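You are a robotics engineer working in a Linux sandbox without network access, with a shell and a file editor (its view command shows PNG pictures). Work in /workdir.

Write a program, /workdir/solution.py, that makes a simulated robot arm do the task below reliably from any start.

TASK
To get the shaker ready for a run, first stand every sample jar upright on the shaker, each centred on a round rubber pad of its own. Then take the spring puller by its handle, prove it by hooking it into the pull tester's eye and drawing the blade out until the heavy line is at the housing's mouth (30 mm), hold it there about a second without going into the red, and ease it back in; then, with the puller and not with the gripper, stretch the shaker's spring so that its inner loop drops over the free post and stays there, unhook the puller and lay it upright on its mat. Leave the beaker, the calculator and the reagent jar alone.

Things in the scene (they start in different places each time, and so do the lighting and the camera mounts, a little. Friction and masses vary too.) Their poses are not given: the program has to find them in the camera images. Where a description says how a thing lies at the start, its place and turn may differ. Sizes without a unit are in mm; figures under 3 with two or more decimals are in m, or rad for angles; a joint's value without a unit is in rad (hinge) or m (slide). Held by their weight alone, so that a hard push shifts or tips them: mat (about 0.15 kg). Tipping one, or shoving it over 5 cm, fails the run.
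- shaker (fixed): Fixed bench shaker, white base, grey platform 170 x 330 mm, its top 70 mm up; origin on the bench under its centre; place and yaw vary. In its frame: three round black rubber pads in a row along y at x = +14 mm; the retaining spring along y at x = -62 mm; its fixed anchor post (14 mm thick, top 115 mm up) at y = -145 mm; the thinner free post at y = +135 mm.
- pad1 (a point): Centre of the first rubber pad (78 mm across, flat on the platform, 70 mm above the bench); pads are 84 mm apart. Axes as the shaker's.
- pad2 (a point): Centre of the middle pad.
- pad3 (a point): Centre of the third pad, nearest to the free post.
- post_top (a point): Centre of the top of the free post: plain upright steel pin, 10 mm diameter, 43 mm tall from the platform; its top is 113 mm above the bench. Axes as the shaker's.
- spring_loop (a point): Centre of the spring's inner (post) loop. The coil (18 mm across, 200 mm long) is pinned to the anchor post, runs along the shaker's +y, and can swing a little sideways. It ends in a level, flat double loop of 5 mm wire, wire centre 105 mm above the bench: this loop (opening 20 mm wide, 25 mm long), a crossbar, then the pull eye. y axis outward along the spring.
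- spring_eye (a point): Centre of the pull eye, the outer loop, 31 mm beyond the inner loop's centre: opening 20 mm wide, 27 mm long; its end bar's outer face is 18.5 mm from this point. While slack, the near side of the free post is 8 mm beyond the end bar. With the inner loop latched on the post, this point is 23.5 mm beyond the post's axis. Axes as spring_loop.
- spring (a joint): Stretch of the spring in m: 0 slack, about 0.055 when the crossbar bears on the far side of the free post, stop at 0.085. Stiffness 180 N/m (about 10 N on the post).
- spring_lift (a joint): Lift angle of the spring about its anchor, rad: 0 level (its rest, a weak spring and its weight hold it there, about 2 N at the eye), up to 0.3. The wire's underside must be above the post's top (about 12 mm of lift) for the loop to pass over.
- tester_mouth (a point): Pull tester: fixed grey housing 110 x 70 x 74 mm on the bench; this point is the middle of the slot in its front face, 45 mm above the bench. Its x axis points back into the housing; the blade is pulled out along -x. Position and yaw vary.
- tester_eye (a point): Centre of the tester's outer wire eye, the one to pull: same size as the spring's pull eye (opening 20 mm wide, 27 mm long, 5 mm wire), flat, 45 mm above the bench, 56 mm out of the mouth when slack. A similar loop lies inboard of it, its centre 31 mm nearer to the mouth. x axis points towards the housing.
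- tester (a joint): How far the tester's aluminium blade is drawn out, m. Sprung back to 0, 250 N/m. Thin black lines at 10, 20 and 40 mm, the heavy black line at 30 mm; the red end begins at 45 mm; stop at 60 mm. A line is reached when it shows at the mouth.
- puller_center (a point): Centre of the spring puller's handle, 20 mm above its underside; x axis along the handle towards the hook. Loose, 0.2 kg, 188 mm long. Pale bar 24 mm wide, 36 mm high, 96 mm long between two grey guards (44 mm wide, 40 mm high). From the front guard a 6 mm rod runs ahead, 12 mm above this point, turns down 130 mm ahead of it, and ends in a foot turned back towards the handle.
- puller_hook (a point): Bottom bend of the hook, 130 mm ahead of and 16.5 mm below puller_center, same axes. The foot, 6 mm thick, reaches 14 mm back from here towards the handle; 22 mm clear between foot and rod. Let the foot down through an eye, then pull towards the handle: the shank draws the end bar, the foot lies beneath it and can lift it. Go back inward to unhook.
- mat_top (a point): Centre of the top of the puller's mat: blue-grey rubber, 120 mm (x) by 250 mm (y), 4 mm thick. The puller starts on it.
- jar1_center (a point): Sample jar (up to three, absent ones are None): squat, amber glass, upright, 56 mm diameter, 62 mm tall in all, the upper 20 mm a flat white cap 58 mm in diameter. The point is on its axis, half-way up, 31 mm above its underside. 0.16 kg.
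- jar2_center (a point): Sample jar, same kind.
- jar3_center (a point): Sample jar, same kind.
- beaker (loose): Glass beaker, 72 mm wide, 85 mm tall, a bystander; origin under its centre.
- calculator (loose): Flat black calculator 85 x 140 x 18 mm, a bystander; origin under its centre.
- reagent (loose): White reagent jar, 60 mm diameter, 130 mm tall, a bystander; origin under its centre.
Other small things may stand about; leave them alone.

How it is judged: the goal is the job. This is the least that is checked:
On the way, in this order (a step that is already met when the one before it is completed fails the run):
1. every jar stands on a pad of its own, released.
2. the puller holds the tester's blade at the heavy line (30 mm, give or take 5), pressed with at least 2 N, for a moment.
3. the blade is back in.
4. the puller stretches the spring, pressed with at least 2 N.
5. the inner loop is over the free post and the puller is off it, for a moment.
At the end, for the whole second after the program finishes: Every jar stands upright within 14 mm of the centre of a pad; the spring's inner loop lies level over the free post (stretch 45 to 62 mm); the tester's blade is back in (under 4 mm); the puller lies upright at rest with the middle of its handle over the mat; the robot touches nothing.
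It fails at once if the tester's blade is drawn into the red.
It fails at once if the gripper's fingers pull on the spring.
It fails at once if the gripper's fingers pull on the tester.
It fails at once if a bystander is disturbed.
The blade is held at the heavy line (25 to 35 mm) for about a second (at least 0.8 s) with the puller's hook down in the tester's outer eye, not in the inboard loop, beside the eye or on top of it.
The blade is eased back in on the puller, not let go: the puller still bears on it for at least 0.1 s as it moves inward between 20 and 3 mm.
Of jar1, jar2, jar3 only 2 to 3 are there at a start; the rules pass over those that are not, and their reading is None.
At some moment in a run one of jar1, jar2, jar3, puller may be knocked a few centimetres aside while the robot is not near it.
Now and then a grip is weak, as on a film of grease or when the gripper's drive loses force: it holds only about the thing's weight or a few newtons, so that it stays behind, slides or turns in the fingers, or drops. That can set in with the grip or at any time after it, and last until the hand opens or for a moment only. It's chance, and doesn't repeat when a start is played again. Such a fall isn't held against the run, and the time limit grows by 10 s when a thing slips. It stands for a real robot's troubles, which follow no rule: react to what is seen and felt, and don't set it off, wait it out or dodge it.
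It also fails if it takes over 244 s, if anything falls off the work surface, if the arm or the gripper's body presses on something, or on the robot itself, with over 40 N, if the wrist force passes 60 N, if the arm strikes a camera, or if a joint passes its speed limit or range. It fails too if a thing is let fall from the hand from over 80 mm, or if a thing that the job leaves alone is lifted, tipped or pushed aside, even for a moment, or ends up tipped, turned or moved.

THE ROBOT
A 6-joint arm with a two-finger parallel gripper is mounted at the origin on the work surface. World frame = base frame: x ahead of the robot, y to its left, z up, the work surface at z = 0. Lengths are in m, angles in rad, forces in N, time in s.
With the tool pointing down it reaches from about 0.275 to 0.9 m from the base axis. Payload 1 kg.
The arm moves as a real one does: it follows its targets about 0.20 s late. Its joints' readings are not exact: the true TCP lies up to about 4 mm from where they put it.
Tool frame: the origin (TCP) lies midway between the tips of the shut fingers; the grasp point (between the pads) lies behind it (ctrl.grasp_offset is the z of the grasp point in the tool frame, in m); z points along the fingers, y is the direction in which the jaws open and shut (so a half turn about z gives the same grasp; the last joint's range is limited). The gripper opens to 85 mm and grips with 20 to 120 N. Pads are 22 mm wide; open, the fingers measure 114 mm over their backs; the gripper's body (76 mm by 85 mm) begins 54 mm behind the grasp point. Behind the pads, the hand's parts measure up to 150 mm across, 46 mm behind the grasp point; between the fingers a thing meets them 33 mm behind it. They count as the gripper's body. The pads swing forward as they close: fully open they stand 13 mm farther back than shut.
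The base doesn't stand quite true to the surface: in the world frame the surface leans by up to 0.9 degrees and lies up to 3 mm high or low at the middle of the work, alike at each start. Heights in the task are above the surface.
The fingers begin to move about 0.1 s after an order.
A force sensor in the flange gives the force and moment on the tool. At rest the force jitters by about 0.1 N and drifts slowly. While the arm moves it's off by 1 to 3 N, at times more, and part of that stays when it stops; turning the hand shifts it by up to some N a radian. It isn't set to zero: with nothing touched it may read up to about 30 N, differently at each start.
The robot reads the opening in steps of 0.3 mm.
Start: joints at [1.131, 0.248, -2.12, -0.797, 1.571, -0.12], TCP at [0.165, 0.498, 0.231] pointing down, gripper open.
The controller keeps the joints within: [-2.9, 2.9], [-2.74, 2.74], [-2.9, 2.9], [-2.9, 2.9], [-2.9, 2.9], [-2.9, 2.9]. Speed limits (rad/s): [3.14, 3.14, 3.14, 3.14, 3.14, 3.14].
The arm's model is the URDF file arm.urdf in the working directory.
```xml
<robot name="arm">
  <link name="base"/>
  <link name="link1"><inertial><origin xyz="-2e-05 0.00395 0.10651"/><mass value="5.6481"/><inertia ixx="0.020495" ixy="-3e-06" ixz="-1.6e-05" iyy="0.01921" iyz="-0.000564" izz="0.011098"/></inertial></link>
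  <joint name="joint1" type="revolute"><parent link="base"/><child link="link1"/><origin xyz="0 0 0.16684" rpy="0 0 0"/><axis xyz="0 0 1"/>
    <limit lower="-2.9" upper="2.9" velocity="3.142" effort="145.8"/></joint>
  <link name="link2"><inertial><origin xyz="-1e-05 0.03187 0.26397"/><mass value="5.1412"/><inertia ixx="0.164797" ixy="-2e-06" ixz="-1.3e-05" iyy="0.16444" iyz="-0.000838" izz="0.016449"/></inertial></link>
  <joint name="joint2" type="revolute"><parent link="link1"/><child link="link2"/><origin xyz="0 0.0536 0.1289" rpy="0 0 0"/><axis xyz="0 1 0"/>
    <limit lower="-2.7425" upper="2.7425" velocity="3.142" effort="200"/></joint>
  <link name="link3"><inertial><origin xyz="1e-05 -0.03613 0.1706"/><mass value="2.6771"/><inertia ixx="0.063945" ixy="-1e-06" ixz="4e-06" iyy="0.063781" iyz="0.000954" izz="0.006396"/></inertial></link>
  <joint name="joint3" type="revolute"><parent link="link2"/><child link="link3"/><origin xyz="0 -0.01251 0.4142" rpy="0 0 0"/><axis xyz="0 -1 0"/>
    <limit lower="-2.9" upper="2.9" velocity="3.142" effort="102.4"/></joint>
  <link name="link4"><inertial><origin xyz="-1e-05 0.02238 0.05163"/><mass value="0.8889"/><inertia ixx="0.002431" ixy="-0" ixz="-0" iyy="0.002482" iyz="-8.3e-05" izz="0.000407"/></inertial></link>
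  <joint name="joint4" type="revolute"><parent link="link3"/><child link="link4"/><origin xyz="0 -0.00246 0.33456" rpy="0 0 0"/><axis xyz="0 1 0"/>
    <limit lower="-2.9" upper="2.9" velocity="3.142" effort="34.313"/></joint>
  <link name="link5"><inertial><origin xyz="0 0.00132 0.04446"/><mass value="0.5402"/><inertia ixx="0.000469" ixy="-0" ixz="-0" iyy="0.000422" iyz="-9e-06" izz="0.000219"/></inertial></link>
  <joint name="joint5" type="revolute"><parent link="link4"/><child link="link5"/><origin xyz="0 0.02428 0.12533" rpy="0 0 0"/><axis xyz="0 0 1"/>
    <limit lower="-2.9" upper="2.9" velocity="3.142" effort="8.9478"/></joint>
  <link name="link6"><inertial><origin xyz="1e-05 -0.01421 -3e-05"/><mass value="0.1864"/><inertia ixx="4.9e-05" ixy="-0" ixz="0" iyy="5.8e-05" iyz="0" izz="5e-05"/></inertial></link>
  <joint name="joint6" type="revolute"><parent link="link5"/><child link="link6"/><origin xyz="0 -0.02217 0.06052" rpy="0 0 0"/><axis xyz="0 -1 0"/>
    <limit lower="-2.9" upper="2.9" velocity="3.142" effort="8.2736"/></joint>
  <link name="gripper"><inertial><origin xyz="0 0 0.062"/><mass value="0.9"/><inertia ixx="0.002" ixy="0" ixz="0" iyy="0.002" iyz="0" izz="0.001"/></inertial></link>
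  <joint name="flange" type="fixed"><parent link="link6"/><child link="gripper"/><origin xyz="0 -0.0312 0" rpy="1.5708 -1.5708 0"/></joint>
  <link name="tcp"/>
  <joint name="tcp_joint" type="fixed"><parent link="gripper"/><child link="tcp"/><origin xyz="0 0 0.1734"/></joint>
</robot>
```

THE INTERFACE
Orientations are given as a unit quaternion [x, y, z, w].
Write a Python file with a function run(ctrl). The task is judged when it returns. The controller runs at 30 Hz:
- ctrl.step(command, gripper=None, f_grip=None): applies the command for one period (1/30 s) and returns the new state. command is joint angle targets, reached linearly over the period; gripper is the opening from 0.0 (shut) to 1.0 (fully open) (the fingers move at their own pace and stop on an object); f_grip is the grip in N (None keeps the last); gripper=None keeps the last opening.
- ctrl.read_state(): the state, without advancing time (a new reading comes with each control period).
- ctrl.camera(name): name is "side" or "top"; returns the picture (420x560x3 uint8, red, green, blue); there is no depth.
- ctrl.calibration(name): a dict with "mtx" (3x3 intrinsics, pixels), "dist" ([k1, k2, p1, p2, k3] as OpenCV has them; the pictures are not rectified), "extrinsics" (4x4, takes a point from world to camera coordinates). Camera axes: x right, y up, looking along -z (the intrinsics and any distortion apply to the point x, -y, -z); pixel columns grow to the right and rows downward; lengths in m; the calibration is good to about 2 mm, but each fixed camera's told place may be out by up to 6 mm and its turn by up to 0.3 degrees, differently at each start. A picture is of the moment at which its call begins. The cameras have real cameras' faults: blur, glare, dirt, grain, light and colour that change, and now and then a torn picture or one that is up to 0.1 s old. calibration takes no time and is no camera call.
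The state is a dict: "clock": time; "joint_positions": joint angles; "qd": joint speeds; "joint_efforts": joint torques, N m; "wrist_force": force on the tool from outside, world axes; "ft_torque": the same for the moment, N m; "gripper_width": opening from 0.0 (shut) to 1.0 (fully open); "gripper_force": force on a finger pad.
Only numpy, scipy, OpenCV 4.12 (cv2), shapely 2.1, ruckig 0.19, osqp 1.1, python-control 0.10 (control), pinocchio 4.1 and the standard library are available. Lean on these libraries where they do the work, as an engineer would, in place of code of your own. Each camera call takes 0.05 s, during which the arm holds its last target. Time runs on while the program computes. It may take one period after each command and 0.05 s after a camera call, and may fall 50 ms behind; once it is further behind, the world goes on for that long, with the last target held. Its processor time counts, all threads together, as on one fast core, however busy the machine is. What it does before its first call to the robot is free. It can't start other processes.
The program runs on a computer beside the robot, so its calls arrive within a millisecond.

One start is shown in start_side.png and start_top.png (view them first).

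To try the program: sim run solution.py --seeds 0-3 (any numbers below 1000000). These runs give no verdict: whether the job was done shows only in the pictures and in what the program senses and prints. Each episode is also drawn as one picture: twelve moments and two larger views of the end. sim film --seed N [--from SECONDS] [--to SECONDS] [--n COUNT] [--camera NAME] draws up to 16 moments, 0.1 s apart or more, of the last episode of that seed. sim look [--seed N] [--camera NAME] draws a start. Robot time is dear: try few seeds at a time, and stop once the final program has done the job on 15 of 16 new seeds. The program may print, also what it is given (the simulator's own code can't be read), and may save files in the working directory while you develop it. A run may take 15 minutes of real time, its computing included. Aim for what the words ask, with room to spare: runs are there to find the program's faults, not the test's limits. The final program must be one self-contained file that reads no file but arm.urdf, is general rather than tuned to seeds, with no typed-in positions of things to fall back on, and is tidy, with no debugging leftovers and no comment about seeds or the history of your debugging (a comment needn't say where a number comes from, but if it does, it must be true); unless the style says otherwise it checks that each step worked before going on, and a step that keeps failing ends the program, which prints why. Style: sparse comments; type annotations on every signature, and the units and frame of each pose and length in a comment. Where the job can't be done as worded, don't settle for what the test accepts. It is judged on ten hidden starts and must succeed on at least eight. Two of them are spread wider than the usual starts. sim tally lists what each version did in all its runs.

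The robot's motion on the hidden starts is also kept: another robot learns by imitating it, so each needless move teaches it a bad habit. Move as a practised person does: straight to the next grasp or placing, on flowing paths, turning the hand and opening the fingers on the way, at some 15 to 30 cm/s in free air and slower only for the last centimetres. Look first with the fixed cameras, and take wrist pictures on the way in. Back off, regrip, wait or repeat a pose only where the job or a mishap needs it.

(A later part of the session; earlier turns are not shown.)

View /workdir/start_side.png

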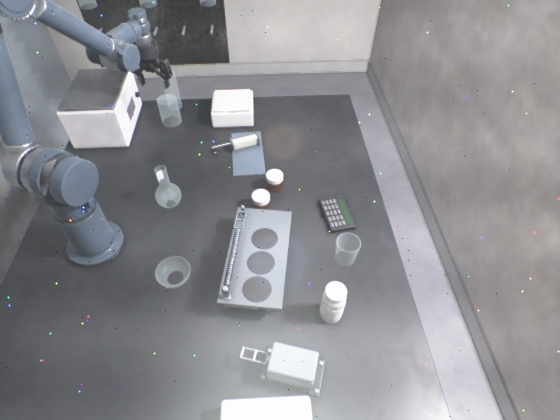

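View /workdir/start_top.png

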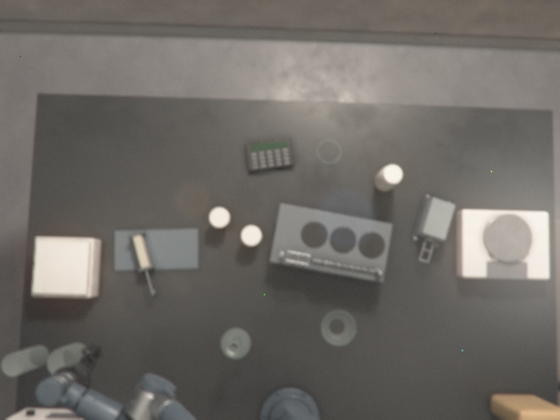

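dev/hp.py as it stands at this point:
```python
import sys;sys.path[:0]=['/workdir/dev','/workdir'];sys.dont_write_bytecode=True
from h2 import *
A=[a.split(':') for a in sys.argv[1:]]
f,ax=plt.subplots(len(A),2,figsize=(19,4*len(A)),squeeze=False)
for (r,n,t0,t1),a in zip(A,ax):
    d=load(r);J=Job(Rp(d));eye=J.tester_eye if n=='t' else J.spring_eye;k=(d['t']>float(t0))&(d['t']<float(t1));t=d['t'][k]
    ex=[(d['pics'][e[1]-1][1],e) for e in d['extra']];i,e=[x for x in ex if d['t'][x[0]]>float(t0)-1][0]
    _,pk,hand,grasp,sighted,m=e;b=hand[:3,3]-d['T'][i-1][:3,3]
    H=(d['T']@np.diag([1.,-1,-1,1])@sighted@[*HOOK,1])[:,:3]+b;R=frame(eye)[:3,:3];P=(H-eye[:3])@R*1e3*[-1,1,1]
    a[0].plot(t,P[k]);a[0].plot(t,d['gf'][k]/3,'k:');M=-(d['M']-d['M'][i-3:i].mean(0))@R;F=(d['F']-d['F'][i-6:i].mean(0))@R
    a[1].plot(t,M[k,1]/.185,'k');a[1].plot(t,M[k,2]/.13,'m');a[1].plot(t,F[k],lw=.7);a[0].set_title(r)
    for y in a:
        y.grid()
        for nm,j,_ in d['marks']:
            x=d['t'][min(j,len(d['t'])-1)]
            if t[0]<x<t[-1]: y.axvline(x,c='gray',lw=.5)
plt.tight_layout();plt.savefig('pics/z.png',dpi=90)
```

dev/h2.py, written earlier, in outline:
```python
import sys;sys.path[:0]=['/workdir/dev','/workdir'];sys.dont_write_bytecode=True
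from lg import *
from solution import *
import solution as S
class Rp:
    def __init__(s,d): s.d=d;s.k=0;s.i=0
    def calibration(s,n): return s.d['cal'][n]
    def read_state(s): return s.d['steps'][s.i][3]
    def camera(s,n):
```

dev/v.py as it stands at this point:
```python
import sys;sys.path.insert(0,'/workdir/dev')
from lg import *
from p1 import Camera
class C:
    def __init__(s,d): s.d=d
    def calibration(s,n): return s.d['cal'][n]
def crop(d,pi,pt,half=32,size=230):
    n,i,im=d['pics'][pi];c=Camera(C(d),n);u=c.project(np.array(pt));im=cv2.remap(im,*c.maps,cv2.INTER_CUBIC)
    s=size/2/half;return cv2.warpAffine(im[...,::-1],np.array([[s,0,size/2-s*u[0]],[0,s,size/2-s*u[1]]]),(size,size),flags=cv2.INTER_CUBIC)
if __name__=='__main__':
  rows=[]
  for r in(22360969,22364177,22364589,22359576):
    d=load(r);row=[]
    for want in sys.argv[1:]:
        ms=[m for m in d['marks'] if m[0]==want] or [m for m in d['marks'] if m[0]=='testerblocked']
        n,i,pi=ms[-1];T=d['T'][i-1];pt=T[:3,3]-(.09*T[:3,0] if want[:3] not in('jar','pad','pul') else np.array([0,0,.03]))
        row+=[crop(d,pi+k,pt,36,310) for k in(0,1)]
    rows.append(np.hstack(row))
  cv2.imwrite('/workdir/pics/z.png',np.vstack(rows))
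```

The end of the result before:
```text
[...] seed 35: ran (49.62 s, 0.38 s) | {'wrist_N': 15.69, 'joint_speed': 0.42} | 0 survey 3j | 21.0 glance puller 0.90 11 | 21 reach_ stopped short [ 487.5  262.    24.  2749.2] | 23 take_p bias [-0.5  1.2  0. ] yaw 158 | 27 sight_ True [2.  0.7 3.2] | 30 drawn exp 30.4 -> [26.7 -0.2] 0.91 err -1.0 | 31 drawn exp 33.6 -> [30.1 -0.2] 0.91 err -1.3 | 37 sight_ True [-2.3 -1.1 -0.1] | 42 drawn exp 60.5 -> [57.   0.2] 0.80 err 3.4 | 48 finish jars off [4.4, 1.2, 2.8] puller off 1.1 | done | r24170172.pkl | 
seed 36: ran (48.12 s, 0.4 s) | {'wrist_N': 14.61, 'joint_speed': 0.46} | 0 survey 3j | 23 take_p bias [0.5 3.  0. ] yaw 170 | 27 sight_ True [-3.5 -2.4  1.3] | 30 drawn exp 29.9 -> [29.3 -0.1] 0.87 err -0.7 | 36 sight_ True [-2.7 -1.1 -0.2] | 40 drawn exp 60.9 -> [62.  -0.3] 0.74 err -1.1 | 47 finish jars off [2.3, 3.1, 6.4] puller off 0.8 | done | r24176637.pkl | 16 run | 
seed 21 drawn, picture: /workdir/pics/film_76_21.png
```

```bash
cd /workdir; python3 - <<'E'
import cv2,numpy as np
cv2.imwrite('pics/z1.png',np.vstack([cv2.imread(f'pics/film_76_{s}.png')[675:] for s in(21,31,34)]))
E
python3 dev/hp.py 24117114:s:33.3:44 23983450:s:37:46; sim film --seed 21 --from 19 --to 27 --n 8 --camera side
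```

View /workdir/pics/z1.png

View /workdir/pics/z.png

```text
picture: /workdir/pics/part_1_21.png
```

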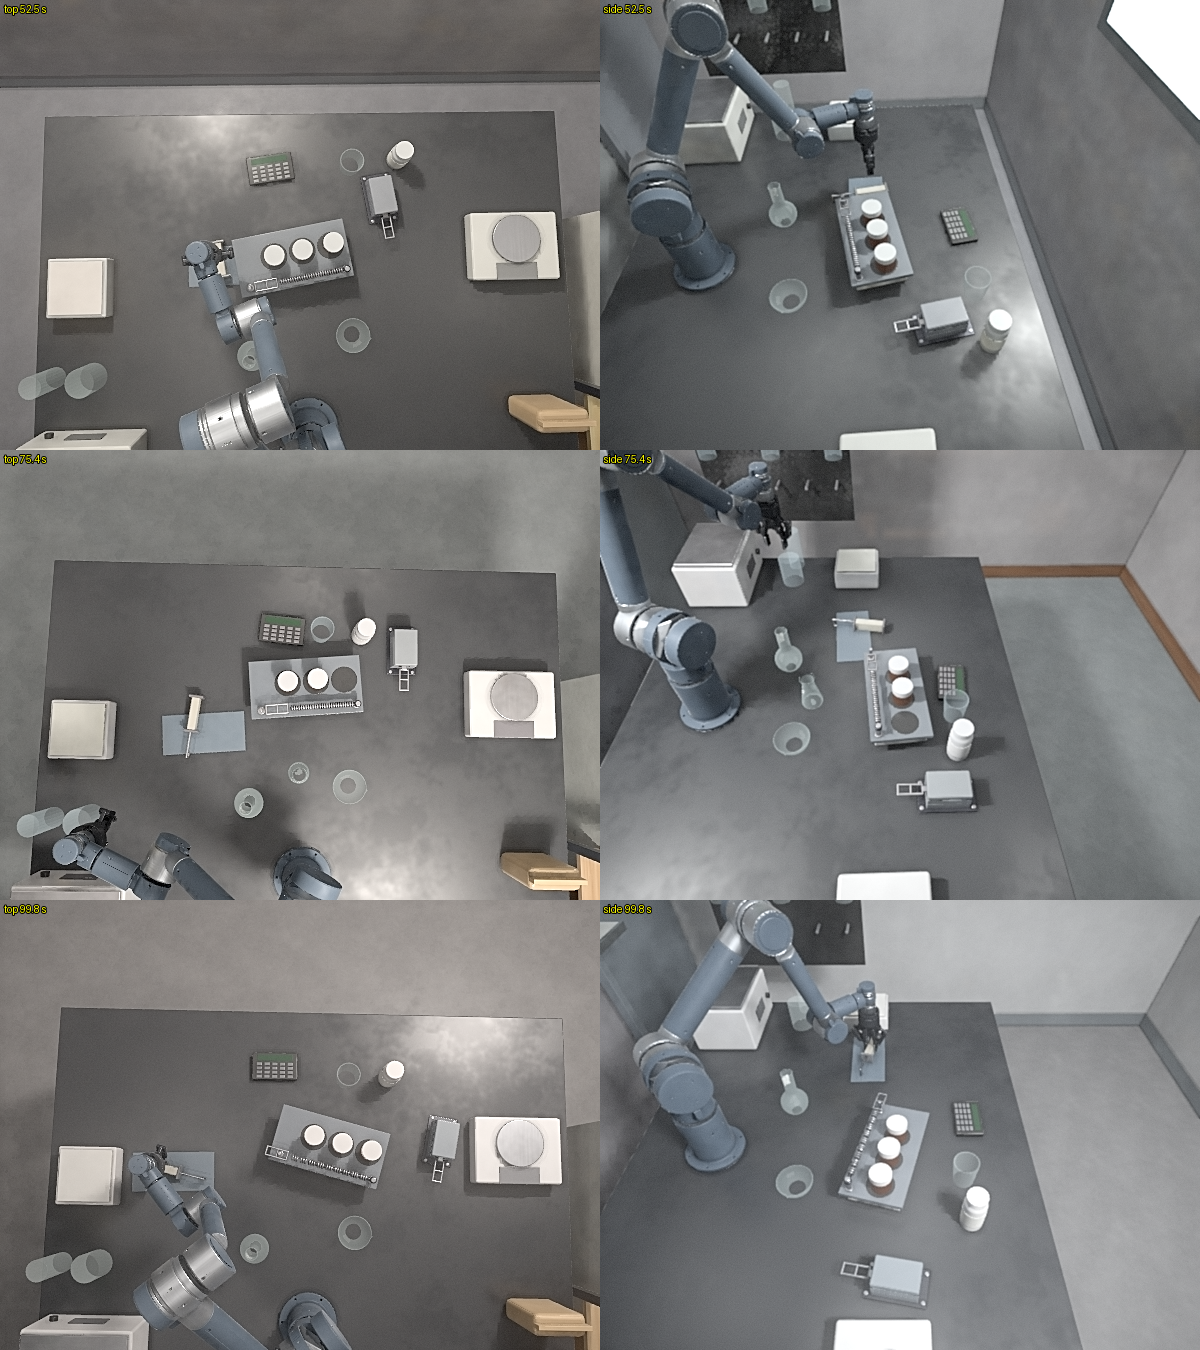

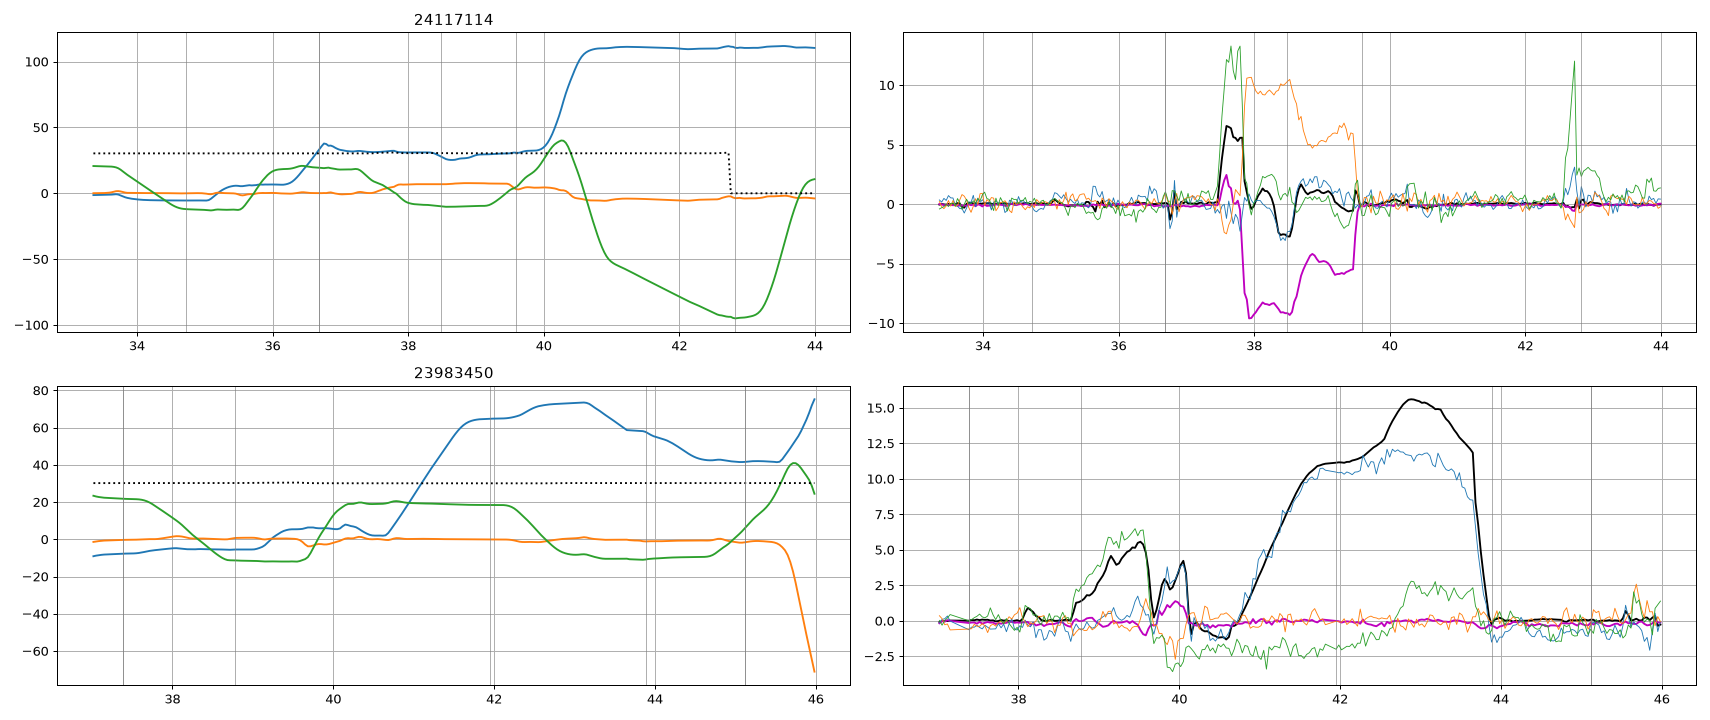

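```bash
cd /workdir; cat > dev/t5.py <<'E'
import sys;sys.path[:0]=['dev','.'];sys.dont_write_bytecode=True
from h2 import *
from v import crop
np.set_printoptions(precision=4)
d=load(23990820);c=Rp(d);J=Job(c);Si=np.linalg.inv(frame(J.shaker));print('puller in shaker frame',apply(Si,J.puller.pose[:3]),J.puller.pose[3]-J.shaker[3])
k=np.where((d['t']>21.5)&(d['t']<22.6))[0]
for i in k[::3]: print('%.2f'%d['t'][i],apply(Si,d['p'][i]),(d['F'][i]-d['F'][k[0]]).round(1),(d['M'][i]-d['M'][k[0]]).round(2),d['w'][i]*85)
d=load(24127819);c=Rp(d);J=Job(c);print(J.puller.pose)
for p in J.eyes.candidates(PULLER,.024,8): print(p,[J.eyes.refine(PULLER,p,[k],(5,3,2)).support for k in J.eyes.cameras])
t=[crop(d,2,[.43,.33,.03],45,400),crop(d,5,[.43,.33,.03],45,400)]
d=load(24117114);c=Rp(d);J=Job(c);pk=d['extra'][1][1];t+=[crop(d,pk-3,J.spring_eye[:3],45,400),crop(d,pk-1,J.spring_eye[:3],45,400)]
c.k=pk-4;J.eyes.snap(2)
for l in np.arange(-.024,.025,.008): print(l,fit([(k,LOOPS) for k in J.eyes.cameras],lambda v:frame(J.spring_eye)@frame((-v[0],v[1],0,-v[1]/.25)),(.003,.02),start=(0,l)))
cv2.imwrite('pics/z1.png',np.hstack(t))
E
python3 dev/t5.py; python3 dev/h2.py 23987442 23983450 23999094 24026844 24030370 24041961 24065708 24081728 24114214 24129867 24170172 24176637 | grep latch
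```

View /workdir/pics/z1.png

```text
puller in shaker frame [0.0443 0.2129 0.024 ] -3.1697807525344524
21.51 [0.0336 0.2121 0.0392] [0. 0. 0.] [0. 0. 0.] 55.07283372365339
21.61 [0.0332 0.212  0.036 ] [0.1 0.1 0.3] [ 0.01  0.01 -0.01] 55.07283372365339
21.71 [0.0333 0.212  0.033 ] [-0.1 -0.3  0.6] [0.02 0.02 0.02] 55.07283372365339
21.81 [0.0339 0.2121 0.0304] [-0.6  0.  -0.1] [ 0.01 -0.02  0.01] 55.07283372365339
21.91 [0.0341 0.2122 0.0275] [0.5 0.1 0.5] [ 0.02  0.02 -0.  ] 55.07283372365339
22.01 [0.0343 0.2122 0.0246] [ 0.8  0.5 -0.4] [ 0.01  0.01 -0.02] 55.07283372365339
22.11 [0.0345 0.2121 0.0218] [-1.2 -0.6  4.7] [-0.23  0.22 -0.07] 55.07283372365339
22.21 [0.0355 0.2119 0.021 ] [-11.8  -2.1  18.5] [-1.3   1.64 -0.63] 55.07283372365339
22.31 [0.0357 0.2118 0.0208] [-14.6  -2.9  21.1] [-1.58  1.99 -0.76] 55.07283372365339
22.41 [0.0355 0.2119 0.021 ] [-11.1  -2.8  14.7] [-1.19  1.51 -0.57] 55.07283372365339
22.51 [0.0351 0.2122 0.0218] [ 0.1 -0.5  0.4] [-0.07  0.05 -0.03] 55.07283372365339
[ 0.4858 -0.0098  0.024   1.6579]
[0.34   0.345  0.024  2.8798] [array([0.0714]), array([0.5068])]
[ 0.34    0.345   0.024  -0.2618] [array([0.2102]), array([0.5065])]
[ 0.635  -0.095   0.024   1.7017] [array([0.0857]), array([0.2077])]
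[ 0.635  -0.095   0.024  -1.4399] [array([0.1994]), array([0.0164])]
[0.475  0.1    0.024  1.5708] [array([0.4931]), array([0.3533])]
[ 0.475   0.1     0.024  -1.5708] [array([0.6271]), array([0.3509])]
[ 0.49   -0.04    0.024   1.7017] [array([0.6986]), array([0.4688])]
[ 0.49   -0.04    0.024  -1.4399] [array([0.3709]), array([0.5003])]
[0.485  0.01   0.024  1.7017] [array([0.7125]), array([0.4795])]
[ 0.485   0.01    0.024  -1.4399] [array([0.4654]), array([0.4814])]
[0.48   0.045  0.024  1.7017] [array([0.4759]), array([0.4655])]
[ 0.48    0.045   0.024  -1.4399] [array([0.3915]), array([0.4651])]
[0.625  0.035  0.024  1.7017] [array([0.0363]), array([0.0011])]
[ 0.625   0.035   0.024  -1.4399] [array([0.245]), array([0.])]
[ 0.495  -0.12    0.024   1.7017] [array([0.4489]), array([0.3296])]
[ 0.495  -0.12    0.024  -1.4399] [array([0.5546]), array([0.3352])]
-0.024 (array([-0.0003, -0.0249]), array([0.0954, 0.2192]))
-0.016 (array([-0.0003, -0.0122]), array([0.1855, 0.1313]))
-0.008 (array([-0.0001,  0.0005]), array([0.4184, 0.8476]))
0.0 (array([-0.0001,  0.0005]), array([0.4185, 0.8475]))
0.008 (array([-0.0001,  0.0005]), array([0.4178, 0.8476]))
0.016 (array([-0.0007,  0.0124]), array([0.2205, 0.145 ]))
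0.024 (array([-0.0001,  0.0268]), array([0.1074, 0.2598]))
Traceback (most recent call last):
  File "/workdir/dev/h2.py", line 38, in <module>
    T=hand@sighted@frame((al-s[0]/1e3,0,0,0));p=k.project(apply(T,PULLER_FRONT[:,:3]));ce=p.mean(0);sc=4;A=np.array([[sc,0,115-sc*ce[0]],[0,sc,115-sc*ce[1]]])
                                                                  ^^^^^^^^^^^^
NameError: name 'PULLER_FRONT' is not defined. Did you mean: 'PULLER_GRIP'?
```

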